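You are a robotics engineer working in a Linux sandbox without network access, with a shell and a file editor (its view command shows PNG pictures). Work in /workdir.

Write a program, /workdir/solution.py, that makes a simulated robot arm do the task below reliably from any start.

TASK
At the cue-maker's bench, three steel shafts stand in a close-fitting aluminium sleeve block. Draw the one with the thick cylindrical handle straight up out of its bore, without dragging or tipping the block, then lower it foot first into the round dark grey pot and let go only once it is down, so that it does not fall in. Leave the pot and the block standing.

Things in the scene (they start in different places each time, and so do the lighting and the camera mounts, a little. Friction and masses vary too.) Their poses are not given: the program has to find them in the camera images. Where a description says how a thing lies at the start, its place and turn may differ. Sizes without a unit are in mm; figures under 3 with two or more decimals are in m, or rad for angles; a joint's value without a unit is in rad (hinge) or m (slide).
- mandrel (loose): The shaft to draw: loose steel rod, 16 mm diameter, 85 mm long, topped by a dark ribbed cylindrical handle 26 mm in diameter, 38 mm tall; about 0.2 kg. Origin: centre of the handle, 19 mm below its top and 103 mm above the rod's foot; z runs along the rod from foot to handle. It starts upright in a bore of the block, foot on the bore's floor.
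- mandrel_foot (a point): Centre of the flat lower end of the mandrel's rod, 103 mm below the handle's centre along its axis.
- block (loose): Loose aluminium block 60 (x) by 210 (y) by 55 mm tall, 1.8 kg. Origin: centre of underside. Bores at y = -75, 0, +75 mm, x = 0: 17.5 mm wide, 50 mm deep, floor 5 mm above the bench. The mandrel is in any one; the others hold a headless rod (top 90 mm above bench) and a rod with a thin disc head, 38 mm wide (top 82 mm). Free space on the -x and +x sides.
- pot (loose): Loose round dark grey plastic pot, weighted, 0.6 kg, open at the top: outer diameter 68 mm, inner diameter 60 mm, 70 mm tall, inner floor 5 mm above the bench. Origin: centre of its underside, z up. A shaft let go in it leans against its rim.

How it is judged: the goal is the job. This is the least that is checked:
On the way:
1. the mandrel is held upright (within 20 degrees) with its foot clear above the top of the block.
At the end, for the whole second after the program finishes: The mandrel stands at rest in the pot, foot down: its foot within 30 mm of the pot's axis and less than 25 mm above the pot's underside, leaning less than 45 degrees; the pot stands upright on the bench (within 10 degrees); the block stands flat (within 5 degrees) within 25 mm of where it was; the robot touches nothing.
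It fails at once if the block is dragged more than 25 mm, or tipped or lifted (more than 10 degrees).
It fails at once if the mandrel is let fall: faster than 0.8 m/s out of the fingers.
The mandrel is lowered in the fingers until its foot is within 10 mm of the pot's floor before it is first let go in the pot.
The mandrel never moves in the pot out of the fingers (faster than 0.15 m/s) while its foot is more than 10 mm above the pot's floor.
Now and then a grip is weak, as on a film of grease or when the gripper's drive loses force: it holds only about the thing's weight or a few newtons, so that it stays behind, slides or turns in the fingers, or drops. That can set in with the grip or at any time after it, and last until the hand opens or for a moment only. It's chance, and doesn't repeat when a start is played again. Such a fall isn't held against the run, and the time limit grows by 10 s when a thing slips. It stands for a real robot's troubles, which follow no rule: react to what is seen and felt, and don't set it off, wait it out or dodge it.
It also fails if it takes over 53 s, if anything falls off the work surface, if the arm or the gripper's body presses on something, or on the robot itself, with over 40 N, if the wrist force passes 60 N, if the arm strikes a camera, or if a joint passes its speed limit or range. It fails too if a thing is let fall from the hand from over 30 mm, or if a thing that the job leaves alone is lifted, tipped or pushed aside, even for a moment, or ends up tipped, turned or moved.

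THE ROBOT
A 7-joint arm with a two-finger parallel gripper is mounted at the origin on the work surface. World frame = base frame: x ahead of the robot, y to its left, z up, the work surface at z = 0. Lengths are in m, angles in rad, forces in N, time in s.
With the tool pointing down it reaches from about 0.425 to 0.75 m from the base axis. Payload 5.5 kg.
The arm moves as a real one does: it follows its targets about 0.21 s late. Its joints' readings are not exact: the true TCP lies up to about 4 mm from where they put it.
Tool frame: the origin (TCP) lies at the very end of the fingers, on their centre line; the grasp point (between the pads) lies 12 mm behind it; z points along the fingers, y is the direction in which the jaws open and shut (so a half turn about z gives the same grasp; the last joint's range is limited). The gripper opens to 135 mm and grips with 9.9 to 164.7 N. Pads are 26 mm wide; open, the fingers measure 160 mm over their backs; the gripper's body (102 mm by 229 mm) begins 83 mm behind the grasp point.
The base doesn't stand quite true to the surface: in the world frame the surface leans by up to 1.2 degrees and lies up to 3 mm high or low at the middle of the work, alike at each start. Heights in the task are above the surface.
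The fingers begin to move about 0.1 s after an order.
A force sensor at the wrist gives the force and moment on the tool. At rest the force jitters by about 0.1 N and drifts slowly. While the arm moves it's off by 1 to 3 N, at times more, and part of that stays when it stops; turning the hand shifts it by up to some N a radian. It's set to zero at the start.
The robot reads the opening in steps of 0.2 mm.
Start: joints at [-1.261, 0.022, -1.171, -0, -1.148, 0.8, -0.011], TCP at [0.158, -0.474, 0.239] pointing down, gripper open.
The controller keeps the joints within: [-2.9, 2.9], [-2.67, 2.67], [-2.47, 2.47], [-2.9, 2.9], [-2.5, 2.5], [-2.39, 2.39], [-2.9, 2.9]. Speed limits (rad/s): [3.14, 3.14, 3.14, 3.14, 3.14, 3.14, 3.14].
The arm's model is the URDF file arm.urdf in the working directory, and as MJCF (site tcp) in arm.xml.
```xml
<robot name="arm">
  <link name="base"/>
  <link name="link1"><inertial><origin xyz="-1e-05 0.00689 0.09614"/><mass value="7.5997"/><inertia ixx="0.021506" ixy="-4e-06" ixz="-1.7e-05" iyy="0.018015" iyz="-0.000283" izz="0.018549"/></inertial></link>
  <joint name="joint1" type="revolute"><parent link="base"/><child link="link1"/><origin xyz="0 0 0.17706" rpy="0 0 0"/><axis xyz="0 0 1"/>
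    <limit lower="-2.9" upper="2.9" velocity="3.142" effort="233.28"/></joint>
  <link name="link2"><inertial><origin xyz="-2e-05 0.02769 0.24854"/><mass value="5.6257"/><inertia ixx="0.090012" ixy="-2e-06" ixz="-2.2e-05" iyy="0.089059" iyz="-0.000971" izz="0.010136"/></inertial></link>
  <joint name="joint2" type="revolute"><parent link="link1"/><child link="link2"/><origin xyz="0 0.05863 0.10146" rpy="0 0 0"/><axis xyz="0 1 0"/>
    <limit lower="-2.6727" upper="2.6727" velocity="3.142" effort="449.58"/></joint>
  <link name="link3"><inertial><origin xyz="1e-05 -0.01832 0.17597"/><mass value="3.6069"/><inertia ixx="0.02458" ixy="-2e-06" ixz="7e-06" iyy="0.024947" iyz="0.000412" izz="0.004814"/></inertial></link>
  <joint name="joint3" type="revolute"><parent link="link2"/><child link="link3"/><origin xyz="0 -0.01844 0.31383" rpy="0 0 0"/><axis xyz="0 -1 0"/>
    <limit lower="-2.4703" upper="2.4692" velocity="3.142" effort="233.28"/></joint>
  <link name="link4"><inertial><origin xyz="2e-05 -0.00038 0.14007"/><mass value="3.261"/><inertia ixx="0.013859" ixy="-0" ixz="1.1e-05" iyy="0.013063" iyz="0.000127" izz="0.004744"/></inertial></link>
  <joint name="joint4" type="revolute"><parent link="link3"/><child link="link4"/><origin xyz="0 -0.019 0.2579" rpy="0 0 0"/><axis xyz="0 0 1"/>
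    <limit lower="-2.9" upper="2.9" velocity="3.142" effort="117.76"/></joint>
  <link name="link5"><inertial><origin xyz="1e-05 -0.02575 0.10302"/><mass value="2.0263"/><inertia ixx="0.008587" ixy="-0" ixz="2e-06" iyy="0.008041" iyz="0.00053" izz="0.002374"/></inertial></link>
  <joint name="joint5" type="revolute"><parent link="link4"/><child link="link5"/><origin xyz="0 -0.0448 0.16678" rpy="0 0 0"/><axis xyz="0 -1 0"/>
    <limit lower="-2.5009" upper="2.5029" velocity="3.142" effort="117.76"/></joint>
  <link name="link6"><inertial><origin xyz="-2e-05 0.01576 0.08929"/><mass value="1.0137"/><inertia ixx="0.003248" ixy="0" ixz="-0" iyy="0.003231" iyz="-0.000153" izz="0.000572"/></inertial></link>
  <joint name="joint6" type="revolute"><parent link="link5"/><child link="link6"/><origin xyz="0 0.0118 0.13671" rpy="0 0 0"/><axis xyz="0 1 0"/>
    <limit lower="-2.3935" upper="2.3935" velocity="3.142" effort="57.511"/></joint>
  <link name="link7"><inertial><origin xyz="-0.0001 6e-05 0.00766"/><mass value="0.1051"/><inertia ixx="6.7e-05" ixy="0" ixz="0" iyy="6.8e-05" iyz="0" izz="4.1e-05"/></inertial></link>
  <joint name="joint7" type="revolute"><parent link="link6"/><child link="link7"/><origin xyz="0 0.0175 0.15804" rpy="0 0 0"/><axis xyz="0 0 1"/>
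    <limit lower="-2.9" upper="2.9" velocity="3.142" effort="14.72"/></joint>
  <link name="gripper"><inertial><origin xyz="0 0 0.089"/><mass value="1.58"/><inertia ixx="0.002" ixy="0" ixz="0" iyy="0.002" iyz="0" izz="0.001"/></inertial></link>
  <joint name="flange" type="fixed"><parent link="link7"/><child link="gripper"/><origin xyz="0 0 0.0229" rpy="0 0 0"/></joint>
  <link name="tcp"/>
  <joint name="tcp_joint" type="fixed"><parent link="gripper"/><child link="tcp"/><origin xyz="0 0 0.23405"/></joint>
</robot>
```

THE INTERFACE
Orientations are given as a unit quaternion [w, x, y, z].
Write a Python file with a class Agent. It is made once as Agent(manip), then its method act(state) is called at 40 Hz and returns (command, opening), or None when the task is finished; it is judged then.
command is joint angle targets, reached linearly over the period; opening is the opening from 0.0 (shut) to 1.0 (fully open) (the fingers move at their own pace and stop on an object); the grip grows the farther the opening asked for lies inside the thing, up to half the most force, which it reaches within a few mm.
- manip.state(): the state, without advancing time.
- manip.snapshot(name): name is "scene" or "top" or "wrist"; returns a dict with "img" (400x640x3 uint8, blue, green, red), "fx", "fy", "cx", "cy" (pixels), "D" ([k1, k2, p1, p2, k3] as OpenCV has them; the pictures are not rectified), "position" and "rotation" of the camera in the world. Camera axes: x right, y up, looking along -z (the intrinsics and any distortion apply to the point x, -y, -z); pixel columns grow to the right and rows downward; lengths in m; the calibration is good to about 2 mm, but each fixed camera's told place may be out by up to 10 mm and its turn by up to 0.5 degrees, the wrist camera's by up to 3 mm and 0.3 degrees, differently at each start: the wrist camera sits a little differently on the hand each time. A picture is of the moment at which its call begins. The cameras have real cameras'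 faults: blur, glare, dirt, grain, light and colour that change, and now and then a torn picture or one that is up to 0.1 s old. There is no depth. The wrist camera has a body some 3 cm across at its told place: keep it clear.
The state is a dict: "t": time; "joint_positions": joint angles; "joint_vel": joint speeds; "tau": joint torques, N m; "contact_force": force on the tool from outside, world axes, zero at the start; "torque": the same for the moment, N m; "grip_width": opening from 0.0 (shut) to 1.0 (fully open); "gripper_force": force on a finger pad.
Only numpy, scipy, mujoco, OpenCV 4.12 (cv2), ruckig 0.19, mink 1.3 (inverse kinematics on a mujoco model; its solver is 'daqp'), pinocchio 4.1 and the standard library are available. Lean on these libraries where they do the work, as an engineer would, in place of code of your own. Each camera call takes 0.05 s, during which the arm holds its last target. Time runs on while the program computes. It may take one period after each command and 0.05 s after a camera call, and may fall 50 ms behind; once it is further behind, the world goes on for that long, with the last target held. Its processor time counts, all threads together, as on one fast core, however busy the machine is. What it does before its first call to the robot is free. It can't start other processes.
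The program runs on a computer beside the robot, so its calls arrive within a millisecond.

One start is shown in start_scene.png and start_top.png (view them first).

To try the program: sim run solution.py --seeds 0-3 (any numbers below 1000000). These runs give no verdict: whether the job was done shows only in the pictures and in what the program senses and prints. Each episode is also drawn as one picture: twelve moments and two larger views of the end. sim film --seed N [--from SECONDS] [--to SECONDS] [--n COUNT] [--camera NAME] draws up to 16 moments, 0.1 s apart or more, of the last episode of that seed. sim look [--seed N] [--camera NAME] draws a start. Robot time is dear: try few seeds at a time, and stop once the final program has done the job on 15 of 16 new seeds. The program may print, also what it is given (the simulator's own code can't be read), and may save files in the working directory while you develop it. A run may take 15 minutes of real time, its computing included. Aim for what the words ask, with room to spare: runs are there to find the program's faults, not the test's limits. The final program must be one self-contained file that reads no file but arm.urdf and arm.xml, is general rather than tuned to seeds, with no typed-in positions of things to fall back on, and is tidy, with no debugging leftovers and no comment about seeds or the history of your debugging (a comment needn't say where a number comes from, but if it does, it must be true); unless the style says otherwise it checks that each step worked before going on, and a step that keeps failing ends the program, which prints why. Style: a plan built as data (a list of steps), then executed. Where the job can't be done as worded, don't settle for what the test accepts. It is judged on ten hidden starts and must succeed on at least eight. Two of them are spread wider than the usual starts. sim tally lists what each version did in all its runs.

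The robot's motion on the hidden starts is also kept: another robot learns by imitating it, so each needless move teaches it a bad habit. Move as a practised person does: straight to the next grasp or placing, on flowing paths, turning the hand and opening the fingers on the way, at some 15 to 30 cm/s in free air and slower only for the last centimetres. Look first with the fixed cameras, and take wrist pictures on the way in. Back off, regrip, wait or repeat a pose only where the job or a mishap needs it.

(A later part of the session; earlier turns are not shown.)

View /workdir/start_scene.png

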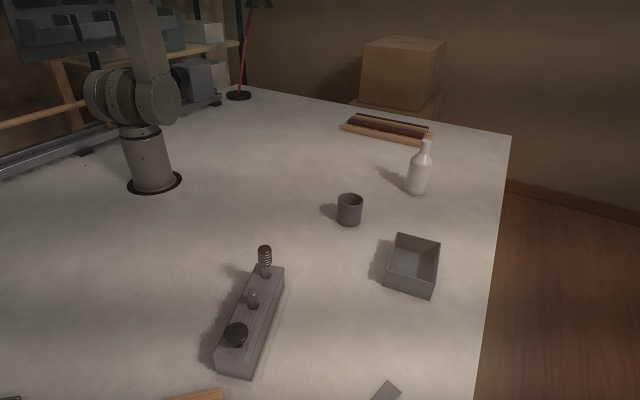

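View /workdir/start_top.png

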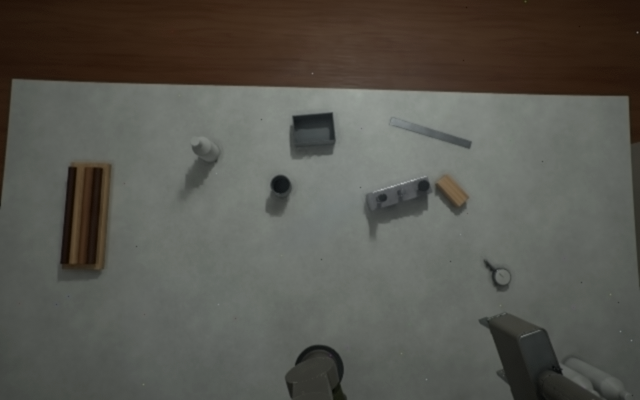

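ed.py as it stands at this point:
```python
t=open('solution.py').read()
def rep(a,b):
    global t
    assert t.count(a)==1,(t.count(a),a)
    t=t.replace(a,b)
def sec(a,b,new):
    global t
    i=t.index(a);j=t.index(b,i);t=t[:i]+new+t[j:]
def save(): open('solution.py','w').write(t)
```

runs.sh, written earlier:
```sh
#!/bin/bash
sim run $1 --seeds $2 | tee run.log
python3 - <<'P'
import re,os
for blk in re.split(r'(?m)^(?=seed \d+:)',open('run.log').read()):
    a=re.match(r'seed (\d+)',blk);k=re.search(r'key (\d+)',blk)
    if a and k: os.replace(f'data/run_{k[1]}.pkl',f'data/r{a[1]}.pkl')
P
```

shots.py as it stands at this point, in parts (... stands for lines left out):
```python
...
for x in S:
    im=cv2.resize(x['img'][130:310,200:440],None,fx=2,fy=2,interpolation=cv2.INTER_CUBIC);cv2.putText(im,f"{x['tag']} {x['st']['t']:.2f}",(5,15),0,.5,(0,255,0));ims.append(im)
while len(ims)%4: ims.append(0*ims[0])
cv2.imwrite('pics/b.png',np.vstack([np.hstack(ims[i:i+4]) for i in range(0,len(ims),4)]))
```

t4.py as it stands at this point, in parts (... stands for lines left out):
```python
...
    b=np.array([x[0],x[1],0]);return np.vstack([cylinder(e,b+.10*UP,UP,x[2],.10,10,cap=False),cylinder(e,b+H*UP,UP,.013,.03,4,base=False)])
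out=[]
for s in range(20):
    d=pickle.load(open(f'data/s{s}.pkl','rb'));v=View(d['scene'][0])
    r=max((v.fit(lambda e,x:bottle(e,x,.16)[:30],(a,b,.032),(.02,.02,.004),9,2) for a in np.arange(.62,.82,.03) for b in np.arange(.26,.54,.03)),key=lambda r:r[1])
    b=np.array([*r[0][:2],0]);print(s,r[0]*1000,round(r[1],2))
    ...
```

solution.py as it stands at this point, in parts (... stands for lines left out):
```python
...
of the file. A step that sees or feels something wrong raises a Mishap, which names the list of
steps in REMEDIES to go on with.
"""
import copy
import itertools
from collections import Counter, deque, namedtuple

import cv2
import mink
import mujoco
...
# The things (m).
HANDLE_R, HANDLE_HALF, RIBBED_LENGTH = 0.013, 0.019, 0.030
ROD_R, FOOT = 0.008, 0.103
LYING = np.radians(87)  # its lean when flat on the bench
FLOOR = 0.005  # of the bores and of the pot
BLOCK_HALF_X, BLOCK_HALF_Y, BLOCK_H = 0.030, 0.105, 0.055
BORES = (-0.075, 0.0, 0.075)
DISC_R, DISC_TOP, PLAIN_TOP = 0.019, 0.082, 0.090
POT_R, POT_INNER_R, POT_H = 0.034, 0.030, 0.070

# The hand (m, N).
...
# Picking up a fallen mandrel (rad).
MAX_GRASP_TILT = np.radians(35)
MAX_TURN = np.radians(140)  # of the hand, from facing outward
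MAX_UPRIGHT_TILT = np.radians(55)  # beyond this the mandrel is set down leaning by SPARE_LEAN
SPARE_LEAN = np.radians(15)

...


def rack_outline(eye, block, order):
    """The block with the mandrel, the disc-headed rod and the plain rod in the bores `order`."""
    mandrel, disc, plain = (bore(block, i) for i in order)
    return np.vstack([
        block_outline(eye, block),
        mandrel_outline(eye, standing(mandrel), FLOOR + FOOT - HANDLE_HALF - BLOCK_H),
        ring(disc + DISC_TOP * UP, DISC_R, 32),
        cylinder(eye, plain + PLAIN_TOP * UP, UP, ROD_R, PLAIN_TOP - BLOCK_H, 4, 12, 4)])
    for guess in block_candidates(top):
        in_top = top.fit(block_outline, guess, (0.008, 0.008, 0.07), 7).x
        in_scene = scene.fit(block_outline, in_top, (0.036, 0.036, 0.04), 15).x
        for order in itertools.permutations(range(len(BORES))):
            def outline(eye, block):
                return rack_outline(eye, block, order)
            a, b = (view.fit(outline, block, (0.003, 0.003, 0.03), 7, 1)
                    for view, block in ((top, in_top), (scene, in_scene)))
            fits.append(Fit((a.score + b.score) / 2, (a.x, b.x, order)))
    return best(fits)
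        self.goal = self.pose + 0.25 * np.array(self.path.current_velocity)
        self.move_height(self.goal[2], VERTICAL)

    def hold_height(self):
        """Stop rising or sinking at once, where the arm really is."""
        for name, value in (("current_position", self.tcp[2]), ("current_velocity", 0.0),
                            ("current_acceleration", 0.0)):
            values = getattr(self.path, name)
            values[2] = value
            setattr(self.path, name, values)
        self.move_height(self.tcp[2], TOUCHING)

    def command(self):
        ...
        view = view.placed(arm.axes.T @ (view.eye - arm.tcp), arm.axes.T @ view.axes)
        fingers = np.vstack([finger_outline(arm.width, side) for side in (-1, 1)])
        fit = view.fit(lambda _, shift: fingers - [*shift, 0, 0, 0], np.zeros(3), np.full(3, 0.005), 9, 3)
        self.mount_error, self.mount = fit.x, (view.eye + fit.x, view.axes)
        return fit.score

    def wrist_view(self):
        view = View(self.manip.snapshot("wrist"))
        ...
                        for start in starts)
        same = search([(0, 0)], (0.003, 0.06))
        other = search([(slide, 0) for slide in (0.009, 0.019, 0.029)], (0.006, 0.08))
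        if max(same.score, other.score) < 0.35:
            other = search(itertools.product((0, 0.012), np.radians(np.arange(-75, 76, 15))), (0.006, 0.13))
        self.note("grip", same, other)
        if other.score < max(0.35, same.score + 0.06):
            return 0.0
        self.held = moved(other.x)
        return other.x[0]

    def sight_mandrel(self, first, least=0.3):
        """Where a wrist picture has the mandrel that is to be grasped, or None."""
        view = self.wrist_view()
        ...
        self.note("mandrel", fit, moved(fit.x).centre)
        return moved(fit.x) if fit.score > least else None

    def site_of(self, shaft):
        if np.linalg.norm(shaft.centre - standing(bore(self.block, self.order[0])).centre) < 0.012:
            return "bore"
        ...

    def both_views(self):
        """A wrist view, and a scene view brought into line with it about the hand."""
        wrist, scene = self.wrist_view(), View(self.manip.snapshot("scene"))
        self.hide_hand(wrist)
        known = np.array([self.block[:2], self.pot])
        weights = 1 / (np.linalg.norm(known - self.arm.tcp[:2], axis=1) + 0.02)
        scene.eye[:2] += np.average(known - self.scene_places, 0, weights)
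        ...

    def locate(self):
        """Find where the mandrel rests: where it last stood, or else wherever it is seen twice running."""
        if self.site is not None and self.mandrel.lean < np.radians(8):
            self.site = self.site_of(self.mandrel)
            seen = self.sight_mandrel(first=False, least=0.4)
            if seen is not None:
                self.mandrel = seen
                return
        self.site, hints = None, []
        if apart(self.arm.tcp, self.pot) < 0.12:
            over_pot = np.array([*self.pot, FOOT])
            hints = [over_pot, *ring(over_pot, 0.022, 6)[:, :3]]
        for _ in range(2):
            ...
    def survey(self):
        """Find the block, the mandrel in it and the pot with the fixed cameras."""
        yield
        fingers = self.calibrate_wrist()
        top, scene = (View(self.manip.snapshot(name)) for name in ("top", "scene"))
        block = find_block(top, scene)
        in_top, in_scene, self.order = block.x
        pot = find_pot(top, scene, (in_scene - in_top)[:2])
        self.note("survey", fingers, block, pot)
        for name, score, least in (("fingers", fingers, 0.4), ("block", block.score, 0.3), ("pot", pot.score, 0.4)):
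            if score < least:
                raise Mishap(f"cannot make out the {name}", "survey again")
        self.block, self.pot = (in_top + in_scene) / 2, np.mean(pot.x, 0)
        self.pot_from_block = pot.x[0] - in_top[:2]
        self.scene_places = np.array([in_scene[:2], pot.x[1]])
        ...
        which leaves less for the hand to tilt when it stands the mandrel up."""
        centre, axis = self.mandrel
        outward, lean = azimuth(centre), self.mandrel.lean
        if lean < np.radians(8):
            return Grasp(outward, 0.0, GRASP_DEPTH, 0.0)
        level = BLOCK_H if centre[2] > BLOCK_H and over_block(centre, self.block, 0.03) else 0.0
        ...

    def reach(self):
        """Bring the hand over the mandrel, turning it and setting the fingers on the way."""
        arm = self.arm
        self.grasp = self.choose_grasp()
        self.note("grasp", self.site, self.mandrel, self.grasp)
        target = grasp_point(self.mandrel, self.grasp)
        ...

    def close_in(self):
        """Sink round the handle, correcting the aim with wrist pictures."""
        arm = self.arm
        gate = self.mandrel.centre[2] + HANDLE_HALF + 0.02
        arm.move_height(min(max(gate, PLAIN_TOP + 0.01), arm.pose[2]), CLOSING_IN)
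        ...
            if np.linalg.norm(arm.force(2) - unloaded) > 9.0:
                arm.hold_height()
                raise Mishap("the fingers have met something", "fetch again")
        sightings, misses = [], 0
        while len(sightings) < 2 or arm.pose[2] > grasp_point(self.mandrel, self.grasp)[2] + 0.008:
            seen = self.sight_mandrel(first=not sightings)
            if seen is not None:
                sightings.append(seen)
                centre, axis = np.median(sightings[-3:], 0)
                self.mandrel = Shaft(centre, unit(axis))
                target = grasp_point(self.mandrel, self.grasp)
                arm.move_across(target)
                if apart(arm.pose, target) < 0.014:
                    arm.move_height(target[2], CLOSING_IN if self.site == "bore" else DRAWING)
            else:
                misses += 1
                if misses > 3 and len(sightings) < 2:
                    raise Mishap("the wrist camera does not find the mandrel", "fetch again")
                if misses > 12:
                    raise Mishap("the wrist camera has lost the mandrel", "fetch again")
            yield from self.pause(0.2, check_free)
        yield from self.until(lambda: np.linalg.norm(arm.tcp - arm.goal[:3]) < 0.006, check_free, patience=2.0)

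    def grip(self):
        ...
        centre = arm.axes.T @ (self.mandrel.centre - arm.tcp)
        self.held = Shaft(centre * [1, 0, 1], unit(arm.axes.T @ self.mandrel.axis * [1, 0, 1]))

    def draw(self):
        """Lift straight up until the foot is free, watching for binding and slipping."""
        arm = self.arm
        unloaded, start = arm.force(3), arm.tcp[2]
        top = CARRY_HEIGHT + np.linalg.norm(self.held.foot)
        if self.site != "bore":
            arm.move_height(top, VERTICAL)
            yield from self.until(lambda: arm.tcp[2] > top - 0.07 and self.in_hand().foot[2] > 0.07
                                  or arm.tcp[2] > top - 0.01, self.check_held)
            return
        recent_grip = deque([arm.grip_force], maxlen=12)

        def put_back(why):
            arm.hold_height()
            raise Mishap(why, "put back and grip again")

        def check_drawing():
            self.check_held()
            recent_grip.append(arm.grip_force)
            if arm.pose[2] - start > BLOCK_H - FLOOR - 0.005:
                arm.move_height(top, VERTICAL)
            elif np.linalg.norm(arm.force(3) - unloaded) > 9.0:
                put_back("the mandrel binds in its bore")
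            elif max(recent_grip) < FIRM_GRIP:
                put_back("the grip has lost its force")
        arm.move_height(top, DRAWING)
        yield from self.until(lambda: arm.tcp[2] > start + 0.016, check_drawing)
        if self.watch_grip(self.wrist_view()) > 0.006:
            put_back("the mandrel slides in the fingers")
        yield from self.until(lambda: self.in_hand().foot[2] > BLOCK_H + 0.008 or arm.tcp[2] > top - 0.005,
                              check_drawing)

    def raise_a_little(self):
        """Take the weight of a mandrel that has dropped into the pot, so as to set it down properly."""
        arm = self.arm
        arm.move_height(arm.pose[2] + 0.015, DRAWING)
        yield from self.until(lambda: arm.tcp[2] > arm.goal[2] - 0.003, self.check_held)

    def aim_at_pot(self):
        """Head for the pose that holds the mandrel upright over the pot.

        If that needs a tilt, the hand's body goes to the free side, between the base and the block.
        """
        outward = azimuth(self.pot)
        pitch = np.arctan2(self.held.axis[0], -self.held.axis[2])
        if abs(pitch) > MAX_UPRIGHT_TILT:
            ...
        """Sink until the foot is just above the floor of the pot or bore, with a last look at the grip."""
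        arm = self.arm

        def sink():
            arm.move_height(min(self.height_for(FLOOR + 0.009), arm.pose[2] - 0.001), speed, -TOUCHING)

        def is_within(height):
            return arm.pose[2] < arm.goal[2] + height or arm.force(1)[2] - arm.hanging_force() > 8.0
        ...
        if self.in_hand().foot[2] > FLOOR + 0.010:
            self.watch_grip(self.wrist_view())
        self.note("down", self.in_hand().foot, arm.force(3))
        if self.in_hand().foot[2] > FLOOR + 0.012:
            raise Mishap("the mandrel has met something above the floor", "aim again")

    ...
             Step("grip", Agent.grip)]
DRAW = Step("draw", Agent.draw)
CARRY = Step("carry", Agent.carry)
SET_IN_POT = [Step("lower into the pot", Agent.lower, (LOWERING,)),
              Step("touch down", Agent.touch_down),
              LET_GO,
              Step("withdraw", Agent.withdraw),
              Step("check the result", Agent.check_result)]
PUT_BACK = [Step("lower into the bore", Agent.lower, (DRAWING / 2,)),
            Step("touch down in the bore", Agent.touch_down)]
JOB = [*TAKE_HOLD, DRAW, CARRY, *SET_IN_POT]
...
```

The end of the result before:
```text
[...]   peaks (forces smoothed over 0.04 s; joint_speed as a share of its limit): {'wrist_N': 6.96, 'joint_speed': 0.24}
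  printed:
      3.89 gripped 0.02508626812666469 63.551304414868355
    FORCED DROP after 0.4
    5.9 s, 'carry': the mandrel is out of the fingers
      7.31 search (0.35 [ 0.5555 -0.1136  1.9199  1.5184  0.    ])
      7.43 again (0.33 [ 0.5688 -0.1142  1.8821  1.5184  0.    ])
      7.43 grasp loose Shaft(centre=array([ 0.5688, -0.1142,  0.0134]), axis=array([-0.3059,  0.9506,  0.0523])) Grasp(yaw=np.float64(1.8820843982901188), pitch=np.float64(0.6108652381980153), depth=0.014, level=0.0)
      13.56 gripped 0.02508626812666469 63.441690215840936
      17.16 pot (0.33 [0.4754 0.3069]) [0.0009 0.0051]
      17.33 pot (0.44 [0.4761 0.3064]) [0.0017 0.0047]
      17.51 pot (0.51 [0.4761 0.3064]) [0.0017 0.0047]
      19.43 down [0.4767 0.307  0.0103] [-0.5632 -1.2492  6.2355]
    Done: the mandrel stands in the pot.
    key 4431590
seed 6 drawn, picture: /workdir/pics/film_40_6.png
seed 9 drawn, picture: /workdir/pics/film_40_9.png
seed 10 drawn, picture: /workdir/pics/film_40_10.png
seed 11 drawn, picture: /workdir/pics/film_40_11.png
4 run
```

View /workdir/pics/film_40_6.png

```bash
cd /workdir; python3 plot.py 6:11 11:7; cat > ends.py <<'E'
import sys,glob,cv2,numpy as np,re
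fs=re.findall(r'seed (\d+) drawn, picture: (\S+)',open('run.log').read()) if len(sys.argv)<2 else [(f,f) for f in sys.argv[1:]]
o=[]
for s,f in fs:
    im=cv2.imread(f);a=np.hstack([cv2.resize(im[450:675,900:1200],(400,300),interpolation=cv2.INTER_CUBIC),im[725:1025,180:420]]);cv2.putText(a,'seed '+s,(5,290),0,.7,(0,255,0),2);o.append(a)
while len(o)%3:o.append(0*o[0])
cv2.imwrite('pics/b.png',np.vstack([np.hstack(o[i:i+3]) for i in range(0,len(o),3)]))
E
python3 ends.py
```

View /workdir/pics/a.png

View /workdir/pics/b.png

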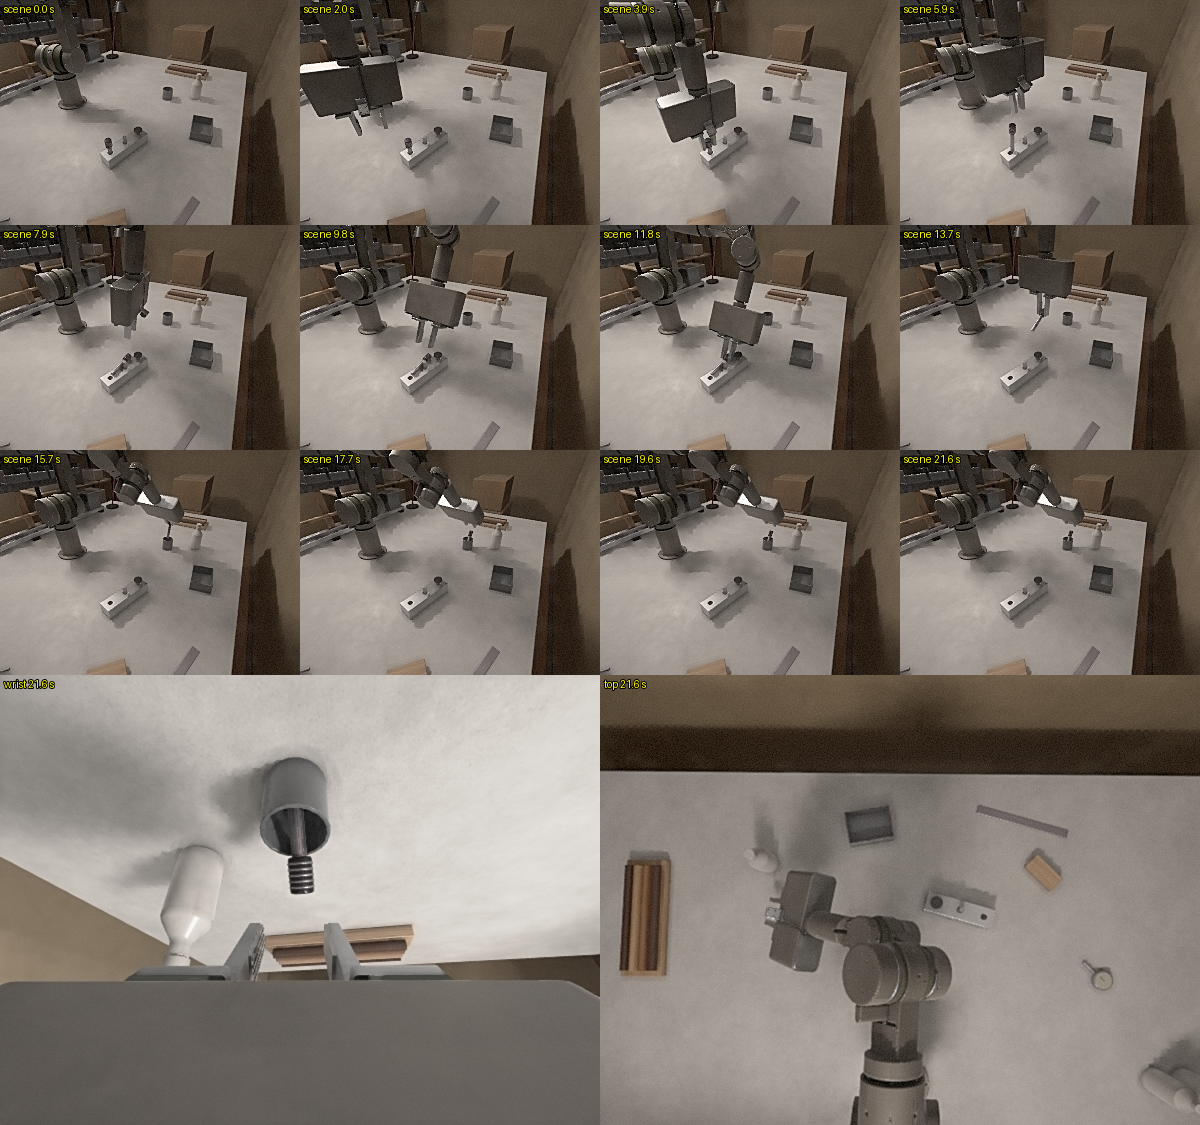

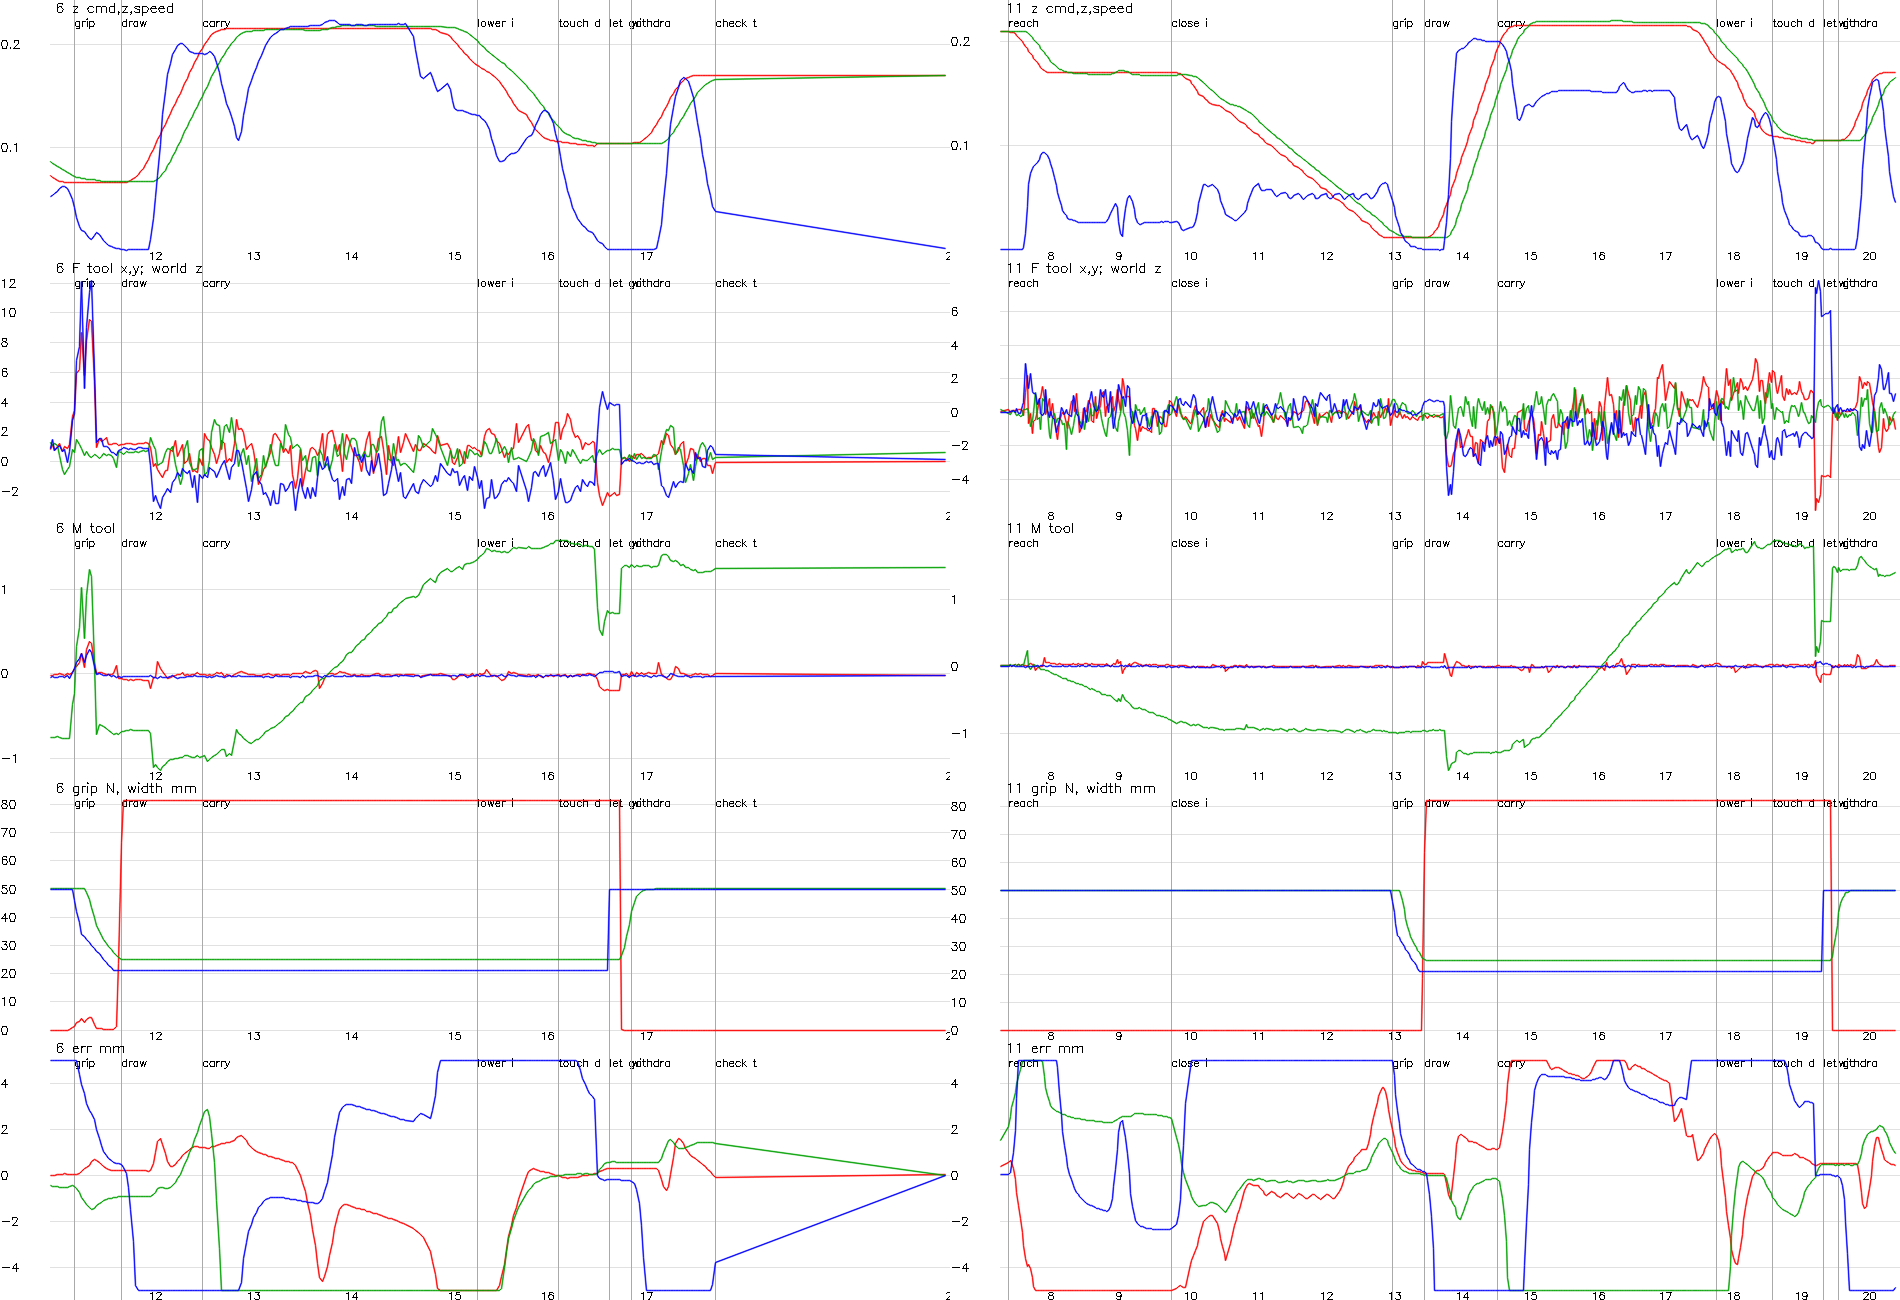

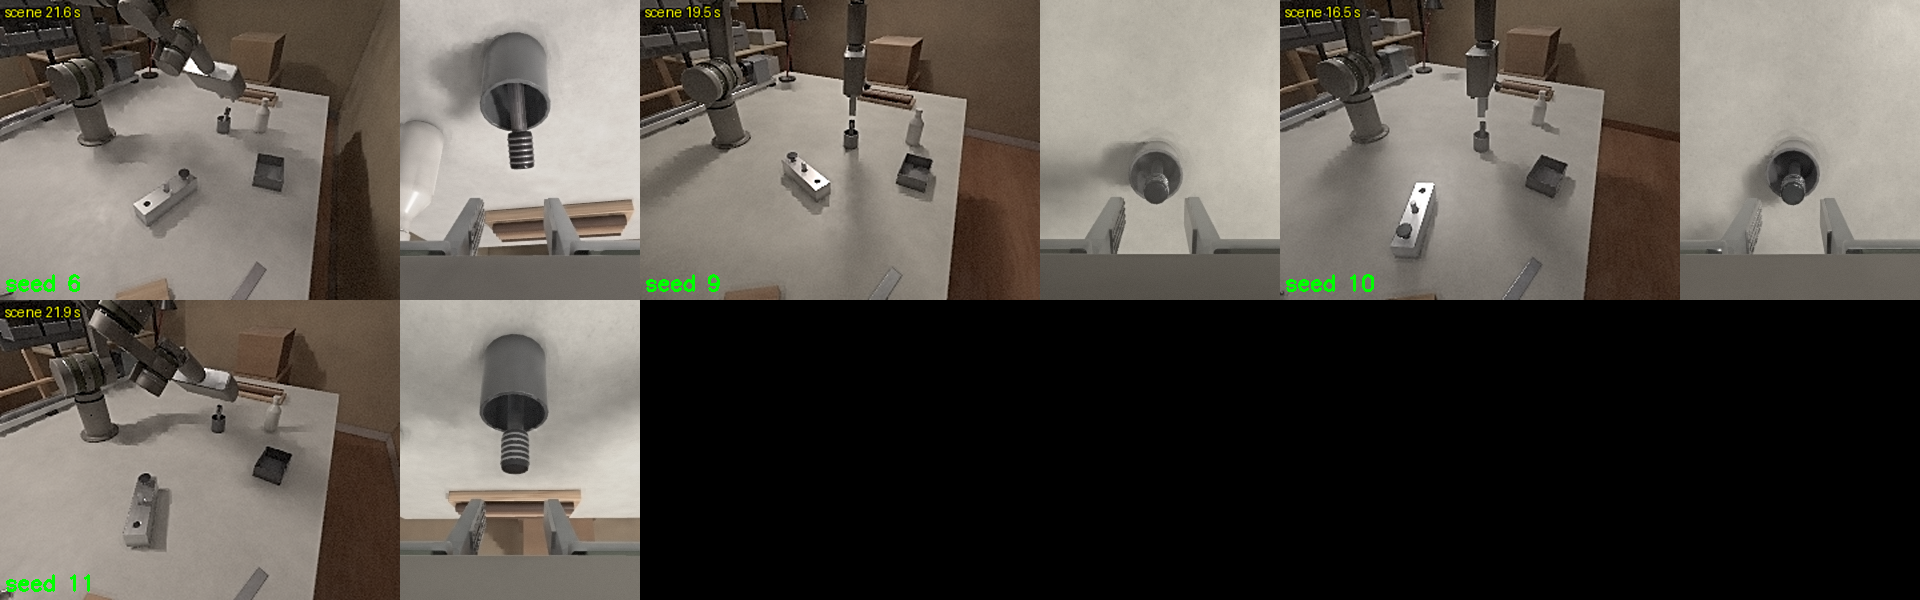

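```bash
cd /workdir; python3 - <<'E'
from ed import *
rep('MAX_UPRIGHT_TILT = np.radians(55)','MAX_UPRIGHT_TILT = np.radians(60)')
rep('''BORES = (-0.075, 0.0, 0.075)
''','''BORES = (-0.075, 0.0, 0.075)
ORDERS = list(itertools.permutations(range(3)))  # bores of the mandrel, the disc-headed and the plain rod
''')
rep('for order in itertools.permutations(range(len(BORES))):','for order in ORDERS:')
rep('''    """The block with the mandrel, the disc-headed rod and the plain rod in the bores `order`."""''','''    """The block with its three shafts."""''')
sec('    def hold_height(self):','        for name, value','''    def hold_height(self, overrun=0.0):
        """Stop rising or sinking at once, where the arm really is or will coast to."""
        z = self.tcp[2] + overrun
''')
rep('''(("current_position", self.tcp[2]), ("current_velocity", 0.0),
                            ("current_acceleration", 0.0)):''','''(("current_position", z), ("current_velocity", 0.0), ("current_acceleration", 0.0)):''')
rep('self.move_height(self.tcp[2], TOUCHING)','self.move_height(z, TOUCHING)')
rep('''        self.mount_error, self.mount = fit.x, (view.eye + fit.x, view.axes)
        return fit.score
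''','''        self.mount_error = fit.x if fit.score > 0.35 else np.zeros(3)
        self.mount = view.eye + self.mount_error, view.axes
''')
rep('''        fingers = self.calibrate_wrist()
''','''        self.calibrate_wrist()
''')
sec('        self.note("survey"','        self.block, self.pot = (in','''        self.note("survey", block, pot)
        if block.score < 0.22 or pot.score < 0.33:
            raise Mishap("cannot make out the block and the pot", "survey again")
''')
sec('        if max(same.score, other.score) < 0.35:','        self.held = moved','''        if max(same.score, other.score) < 0.35:
            widest = 0.3 + abs(axis[0])
            other = search(itertools.product((0, 0.012), np.arange(-widest, widest + 0.1, 0.2)), (0.006, 0.1))
        self.note("grip", same, other)
        if other.score < max(0.38, same.score + 0.06):
            return 0.0
''')
sec('    def sight_mandrel','    def site_of','''    def clear_wrist_view(self):
        view = self.wrist_view()
        self.hide_hand(view)
        return view

    def sight_rack(self, view, orders):
        """Correct the block's pose from a wrist view, and with it the mandrel's and the pot's."""
        block = view.fit(block_outline if len(orders) > 1 else partial(rack_outline, order=orders[0]),
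                         self.block, (0.024, 0.024, 0.05), 15, 1).x
        fits = {order: view.fit(partial(rack_outline, order=order), block, (0.004, 0.004, 0.03), 7)
                for order in orders}
        order = max(fits, key=lambda order: fits[order].score)
        self.note("rack", fits[order])
        if fits[order].score > 0.22:
            self.block, self.order = fits[order].x, order
            self.mandrel = standing(bore(self.block, order[0]))
            self.pot = self.block[:2] + self.pot_from_block

    def sight_mandrel(self, view, reach):
        """Fit the mandrel in a wrist view, within `reach` of where it is thought to be."""
        centre, axis = self.mandrel
        shown = FOOT - HANDLE_HALF if self.site == "loose" else ROD_ABOVE_BLOCK

        def moved(x):
            return Shaft(centre + [x[0], x[1], 0], Rotation.from_rotvec(x[2] * UP).apply(axis))
        span = reach, reach, 0.12 if self.mandrel.lean > UPRIGHT else 0.0
        fit = view.fit(lambda eye, x: mandrel_outline(eye, moved(x), shown), np.zeros(3), span, 13, 3)
        self.note("mandrel", fit, moved(fit.x).centre)
        return Fit(fit.score, moved(fit.x))

''')
rep('''standing(mandrel), FLOOR + FOOT - HANDLE_HALF - BLOCK_H)''','standing(mandrel), ROD_ABOVE_BLOCK)')
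rep('''DISC_R, DISC_TOP,''','''ROD_ABOVE_BLOCK = FLOOR + FOOT - HANDLE_HALF - BLOCK_H
DISC_R, DISC_TOP,''')
rep('''LYING = np.radians(87)  # its lean when flat on the bench
''','''UPRIGHT, LYING = np.radians(8), np.radians(87)  # the most it leans on its own foot; its lean when flat
''')
rep('        if lean < np.radians(8):','        if lean < UPRIGHT:')
rep('import copy\nimport itertools\nfrom collections import Counter, deque, namedtuple\n','import copy\nimport itertools\nfrom collections import Counter, deque, namedtuple\nfrom functools import partial\n')
sec('            def outline(eye, block):','                    for view, block','''            a, b = (view.fit(partial(rack_outline, order=order), block, (0.003, 0.003, 0.03), 7, 1)
''')
rep('''        wrist, scene = self.wrist_view(), View(self.manip.snapshot("scene"))
        self.hide_hand(wrist)
''','''        wrist, scene = self.clear_wrist_view(), View(self.manip.snapshot("scene"))
''')
sec('        if self.site is not None and self.mandrel.lean','        self.site, hints','''        view, near_pot = self.clear_wrist_view(), apart(self.arm.tcp, self.pot) < 0.12
        if near_pot:
            pot = view.fit(pot_outline, self.pot, (0.03, 0.03), 21)
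            self.note("pot", pot)
            if pot.score > 0.45:
                self.pot = pot.x
        if self.site is not None and self.mandrel.lean < UPRIGHT:
            self.site = self.site_of(self.mandrel)
            seen = self.sight_mandrel(view, 0.006)
            if seen.score > 0.36:
                self.mandrel = seen.x
                return
''')
rep('''        if apart(self.arm.tcp, self.pot) < 0.12:
            over_pot''','''        if near_pot:
            over_pot''')
sec('        sightings, misses = [], 0','            yield from self.pause(0.2, check_free)','''        sightings, misses = [], 0
        while len(sightings) < 2 or arm.pose[2] > grasp_point(self.mandrel, self.grasp)[2] + 0.008:
            view = self.clear_wrist_view()
            if self.site == "bore" and not sightings:
                self.sight_rack(view, ORDERS if misses >= 2 else [self.order])
            seen = self.sight_mandrel(view, 0.006 if sightings or self.site == "bore" else 0.018)
            if seen.score > 0.3:
                sightings.append(seen.x)
                centre, axis = np.median(sightings[-3:], 0)
                self.mandrel = Shaft(centre, unit(axis))
            else:
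                misses += 1
            target = grasp_point(self.mandrel, self.grasp)
            arm.move_across(target)
            if len(sightings) < 2 and misses > 6 or misses > 30:
                raise Mishap("the wrist camera does not find the mandrel", "fetch again")
            if sightings and apart(arm.pose, target) < 0.014:
                arm.move_height(target[2], CLOSING_IN if self.site == "bore" else DRAWING)
''')
sec('    def draw(self):','    def raise_a_little','''    def draw(self):
        """Lift straight up until the foot is free, watching for binding and slipping."""
        arm = self.arm
        unloaded, start = arm.force(3), arm.tcp[2]
        recent_grip = deque([arm.grip_force], maxlen=12)

        def rise(speed):
            arm.move_height(CARRY_HEIGHT + np.linalg.norm(self.held.foot), speed)

        def foot_is_above(height):
            return self.in_hand().foot[2] > height or arm.tcp[2] > arm.goal[2] - 0.01

        def put_back(why):
            arm.hold_height(overrun=0.12 * DRAWING)
            raise Mishap(why, "put back and grip again")

        def check_drawing():
            self.check_held()
            recent_grip.append(arm.grip_force)
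            if arm.pose[2] - start > BLOCK_H - FLOOR - 0.005:
                rise(VERTICAL)
            elif np.linalg.norm(arm.force(3) - unloaded) > 9.0:
                put_back("the mandrel binds in its bore")
            elif max(recent_grip) < FIRM_GRIP:
                put_back("the grip has lost its force")
        if self.site != "bore":
            rise(VERTICAL)
            yield from self.until(lambda: arm.tcp[2] > arm.goal[2] - 0.07 and foot_is_above(POT_H), self.check_held)
            return
        rise(DRAWING)
        yield from self.until(lambda: arm.tcp[2] > start + 0.014, check_drawing)
        if self.watch_grip(self.wrist_view()) > 0.006:
            put_back("the mandrel slides in the fingers")
        yield from self.until(lambda: foot_is_above(BLOCK_H - 0.015), check_drawing)
        self.watch_grip(self.wrist_view())
        yield from self.until(lambda: foot_is_above(BLOCK_H + 0.003), check_drawing)
        rise(VERTICAL)

    def look_at_grip(self):
        """Let the arm stop, and see how far the mandrel has slid."""
        yield from self.pause(0.25, self.check_held)
        self.watch_grip(self.wrist_view())

''')
rep('''        def sink():
            arm.move_height(min(self.height_for(FLOOR + 0.009), arm.pose[2] - 0.001), speed, -TOUCHING)
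''','''        margin = 0.009 if self.site == "bore" else 0.015

        def sink():
            arm.move_height(min(self.height_for(FLOOR + margin), arm.pose[2] - 0.001), speed, -TOUCHING)
''')
rep('''        arm = self.arm

        margin =''','''        arm = self.arm
        margin =''')
rep('.foot[2] > FLOOR + 0.012:','.foot[2] > FLOOR + 0.015:')
rep('''PUT_BACK = [Step("lower into the bore", Agent.lower, (DRAWING / 2,)),''','''PUT_BACK = [Step("look at the grip", Agent.look_at_grip),
            Step("lower into the bore", Agent.lower, (DRAWING / 2,)),''')
save()
E
cat > t10.py <<'E'
import pickle,time
from solution import *
np.set_printoptions(precision=3,suppress=True,linewidth=200)
for s in range(20):
  d=pickle.load(open(f'data/s{s}.pkl','rb'));o=[]
  for k in (0,1):
    top,sc=View(d['top'][k]),View(d['scene'][k]);b=find_block(top,sc);p=find_pot(top,sc,(b.x[1]-b.x[0])[:2])
    alt=sorted((sum(v.fit(partial(rack_outline,order=q),x,(.002,.002,.02),5,1).score for v,x in zip((top,sc),b.x))/2,q) for q in ORDERS if q[0]!=b.x[2][0])[-1][0]
    o+=[f'{b.score:.2f}/{alt:.2f}',bore((b.x[0]+b.x[1])/2,b.x[2][0])[:2],f'{p.score:.2f}',p.x[0]]
  print(s,*o)
E
OMP_NUM_THREADS=1 python3 t10.py
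cat > slip.py <<'E'

# development only: imitate slips by parting the fingers slightly
MODES = [('draw', 0.0, 9.0, True), ('draw', 0.0, 9.0, False), ('draw', 0.25, 0.2, True), ('carry', 0.7, 0.055, True), ('lower into the pot', 0.15, 0.3, True), ('draw', 0.65, 0.055, True)]
_act = Agent.act
def _masked(s, st):
    if getattr(s, 'mask', False): st = dict(st, gripper_force=82.0)
    return _act(s, st)
Agent.act = _masked
def fault(s, r):
    tag, delay, length, mask = MODES[MODE]
    if s.tag == tag and s.fault_t is None:
        s.fault_t = s.arm.time + delay; print('FORCED SLIP', MODES[MODE])
    if s.fault_t is not None and r[1] > 0.03 / .135: s.fired = True
    on = s.fault_t is not None and not s.fired and s.fault_t <= s.arm.time < s.fault_t + length
    s.mask = mask and s.fault_t is not None and not s.fired
    return (r[0], (0.0263 if length > .1 else 0.0285) / .135) if on else r
E
cat solution.py wrap.py > dev.py; for m in 0 1 4; do (cat dev.py slip.py; echo MODE=$m) > devslip.py; ./runs.sh devslip.py 1$((m+2)) | grep -v ' mandrel (\|0.03 '; done
```

```text
0 0.49/0.37 [ 0.554 -0.234] 0.66 [0.585 0.362] 0.50/0.37 [ 0.554 -0.234] 0.66 [0.585 0.362]
1 0.52/0.39 [ 0.612 -0.01 ] 0.75 [0.379 0.221] 0.52/0.39 [ 0.612 -0.01 ] 0.75 [0.379 0.221]
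2 0.43/0.28 [ 0.554 -0.202] 0.76 [0.529 0.249] 0.43/0.29 [ 0.553 -0.201] 0.76 [0.529 0.25 ]
3 0.51/0.35 [ 0.508 -0.141] 0.73 [0.645 0.227] 0.51/0.35 [ 0.508 -0.141] 0.73 [0.645 0.227]
4 0.54/0.37 [ 0.586 -0.216] 0.73 [0.5   0.309] 0.54/0.37 [ 0.586 -0.216] 0.74 [0.5   0.309]
5 0.52/0.39 [ 0.621 -0.19 ] 0.71 [0.643 0.149] 0.52/0.39 [ 0.621 -0.19 ] 0.71 [0.643 0.149]
6 0.52/0.38 [ 0.51  -0.245] 0.72 [0.506 0.335] 0.52/0.37 [ 0.511 -0.245] 0.72 [0.506 0.335]
7 0.57/0.40 [ 0.593 -0.192] 0.76 [0.405 0.289] 0.57/0.40 [ 0.593 -0.192] 0.76 [0.405 0.289]
8 0.48/0.41 [ 0.445 -0.154] 0.78 [0.536 0.183] 0.48/0.42 [ 0.445 -0.154] 0.78 [0.536 0.183]
9 0.50/0.39 [ 0.551 -0.099] 0.74 [0.532 0.22 ] 0.50/0.39 [ 0.552 -0.099] 0.74 [0.532 0.22 ]
10 0.59/0.44 [ 0.49  -0.207] 0.77 [0.519 0.135] 0.59/0.44 [ 0.489 -0.207] 0.77 [0.519 0.135]
11 0.48/0.32 [ 0.527 -0.318] 0.75 [0.464 0.304] 0.48/0.32 [ 0.527 -0.318] 0.74 [0.465 0.304]
12 0.53/0.37 [ 0.453 -0.202] 0.76 [0.401 0.313] 0.52/0.37 [ 0.452 -0.201] 0.77 [0.401 0.313]
13 0.48/0.36 [ 0.584 -0.111] 0.73 [0.579 0.174] 0.48/0.36 [ 0.584 -0.111] 0.73 [0.579 0.173]
14 0.51/0.36 [ 0.68  -0.035] 0.71 [0.473 0.276] 0.52/0.37 [ 0.681 -0.035] 0.71 [0.472 0.276]
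15 0.57/0.42 [ 0.495 -0.165] 0.80 [0.403 0.189] 0.57/0.42 [ 0.495 -0.165] 0.80 [0.403 0.189]
16 0.52/0.39 [ 0.617 -0.26 ] 0.73 [0.609 0.23 ] 0.52/0.39 [ 0.617 -0.26 ] 0.73 [0.609 0.23 ]
17 0.52/0.39 [ 0.561 -0.202] 0.78 [0.561 0.102] 0.52/0.39 [ 0.561 -0.202] 0.78 [0.561 0.102]
18 0.54/0.38 [ 0.512 -0.049] 0.73 [0.614 0.232] 0.54/0.38 [ 0.512 -0.049] 0.73 [0.614 0.232]
19 0.57/0.44 [ 0.609 -0.105] 0.79 [0.547 0.314] 0.57/0.44 [ 0.609 -0.105] 0.79 [0.547 0.313]
seed 12: ran (14.2 s, 0.12 s of it while the program computed)
  peaks (forces smoothed over 0.04 s; joint_speed as a share of its limit): {'wrist_N': 12.34, 'joint_speed': 0.21}
  printed:
      2.05 rack (0.51 [ 0.4476 -0.2076  1.1755])
      3.80 gripped 0.02508626812666469 63.25771629810333
    FORCED SLIP ('draw', 0.0, 9.0, True)
      4.38 grip (0.15 [0.0014 0.075 ]) (0.48 [0.019 0.1  ])
    4.4 s, 'draw': the mandrel slides in the fingers
      4.62 grip (0.40 [ 0.0037 -0.075 ]) (0.47 [0.0111 0.056 ])
      5.10 down [ 0.4306 -0.199  -0.0011] [-0.6496 -0.1467 -0.0101]
      5.30 rack (0.37 [ 0.4476 -0.2062  1.1713])
      6.40 gripped 0.02508626812666469 63.25935311615467
      6.97 grip (0.44 [-0.0017 -0.069 ]) (0.44 [0.0018 0.1   ])
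      7.30 grip (0.50 [-0.0027 -0.069 ]) (0.42 [ 0.0015 -0.096 ])
      9.32 grip (0.66 [ 0.0008 -0.021 ]) (0.65 [ 0.0015 -0.02  ])
      9.32 pot (0.66 [0.4042 0.3082]) [0.0047 0.0077]
      9.50 grip (0.67 [ 0.0005 -0.018 ]) (0.65 [ 0.0015 -0.016 ])
      9.50 pot (0.61 [0.4033 0.3073]) [0.0038 0.0068]
      9.68 grip (0.66 [ 0.0005 -0.018 ]) (0.64 [ 0.0015 -0.016 ])
      9.68 pot (0.55 [0.4031 0.307 ]) [0.0035 0.0065]
      10.35 grip (0.59 [ 0.    -0.021]) (0.56 [ 0.0015 -0.016 ])
      11.68 down [0.4046 0.3085 0.0073] [-1.7795 -0.5179 12.6872]
      12.85 pot (0.54 [0.4024 0.3056])
    Done: the mandrel stands in the pot.
    key 4559810
seed 12 drawn, picture: /workdir/pics/film_41_12.png
1 run
seed 13: ran (16.37 s, 0.2 s of it while the program computed)
  peaks (forces smoothed over 0.04 s; joint_speed as a share of its limit): {'wrist_N': 17.73, 'joint_speed': 0.19}
  printed:
      2.70 rack (0.39 [ 0.5838 -0.1175  0.1216])
      4.35 gripped 0.02508626812666469 62.63560409657657
    FORCED SLIP ('draw', 0.0, 9.0, False)
    4.8 s, 'draw': the grip has lost its force
      5.00 grip (0.31 [ 0.0037 -0.075 ]) (0.42 [0.0111 0.032 ])
      5.95 down [ 0.5763 -0.1168 -0.0014] [-0.0317  0.3979  0.6614]
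      6.15 rack (0.40 [ 0.5821 -0.1183  0.1441])
      7.03 gripped 0.02508626812666469 63.76800304278731
    7.1 s, 'draw': the mandrel binds in its bore
      7.33 grip (0.41 [0.    0.042]) (0.38 [0.0015 0.06  ])
      8.53 down [ 0.5807 -0.1182  0.005 ] [ 1.803   0.8988 17.7964]
      8.75 rack (0.39 [ 0.5835 -0.1183  0.1254])
      9.62 gripped 0.02508626812666469 63.1866405531764
      10.20 grip (0.51 [-0.0001 -0.063 ]) (0.45 [0.0024 0.064 ])
      10.50 grip (0.54 [ 0.0008 -0.021 ]) (0.53 [ 0.0015 -0.02  ])
      11.72 grip (0.67 [ 0.0037 -0.024 ]) (0.69 [ 0.0048 -0.02  ])
      11.72 pot (0.66 [0.5738 0.1643]) [0.0017 0.0017]
      11.90 grip (0.68 [ 0.0037 -0.024 ]) (0.69 [ 0.0051 -0.02  ])
      11.90 pot (0.69 [0.5757 0.1653]) [0.0035 0.0026]
      12.07 pot (0.67 [0.5752 0.1643]) [0.003  0.0017]
      12.75 grip (0.62 [ 0.0037 -0.018 ]) (0.63 [ 0.0048 -0.024 ])
      13.90 down [0.5763 0.1655 0.0098] [-1.0273 -0.3739 13.4828]
      15.03 pot (0.61 [0.5742 0.1626])
    Done: the mandrel stands in the pot.
    key 4726220
seed 13 drawn, picture: /workdir/pics/film_42_13.png
1 run
seed 16: stopped at 8.35 s: the force at the wrist passed 60 N (8.35 s, 0.18 s of it while the program computed)
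  peaks (forces smoothed over 0.04 s; joint_speed as a share of its limit): {'wrist_N': 62.65, 'joint_speed': 0.17}
  printed:
      2.51 rack (0.46 [ 0.6179 -0.2619  2.7581])
      4.16 gripped 0.02508626812666469 62.90939882397652
      4.73 grip (0.40 [ 0.0009 -0.024 ]) (0.40 [0.0036 0.096 ])
      5.06 grip (0.52 [ 0.0012 -0.015 ]) (0.51 [ 0.0015 -0.016 ])
      7.03 grip (0.58 [ 0.    -0.024]) (0.56 [ 0.0015 -0.02  ])
      7.03 pot (0.60 [0.6188 0.2385]) [0.003  0.0077]
      7.21 grip (0.59 [ 0.0008 -0.015 ]) (0.58 [ 0.0015 -0.016 ])
      7.21 pot (0.59 [0.6192 0.2368]) [0.0035 0.0061]
      7.38 grip (0.61 [ 0.0006 -0.018 ]) (0.60 [ 0.0015 -0.016 ])
      7.38 pot (0.60 [0.6197 0.2359]) [0.0039 0.0051]
    FORCED SLIP ('lower into the pot', 0.15, 0.3, True)
      8.01 grip (0.28 [0.0033 0.009 ]) (0.48 [ 0.0118 -0.012 ])
    8.3 s, 'touch down': the mandrel is out of the fingers
seed 16 drawn, picture: /workdir/pics/film_43_16.png
1 run
```

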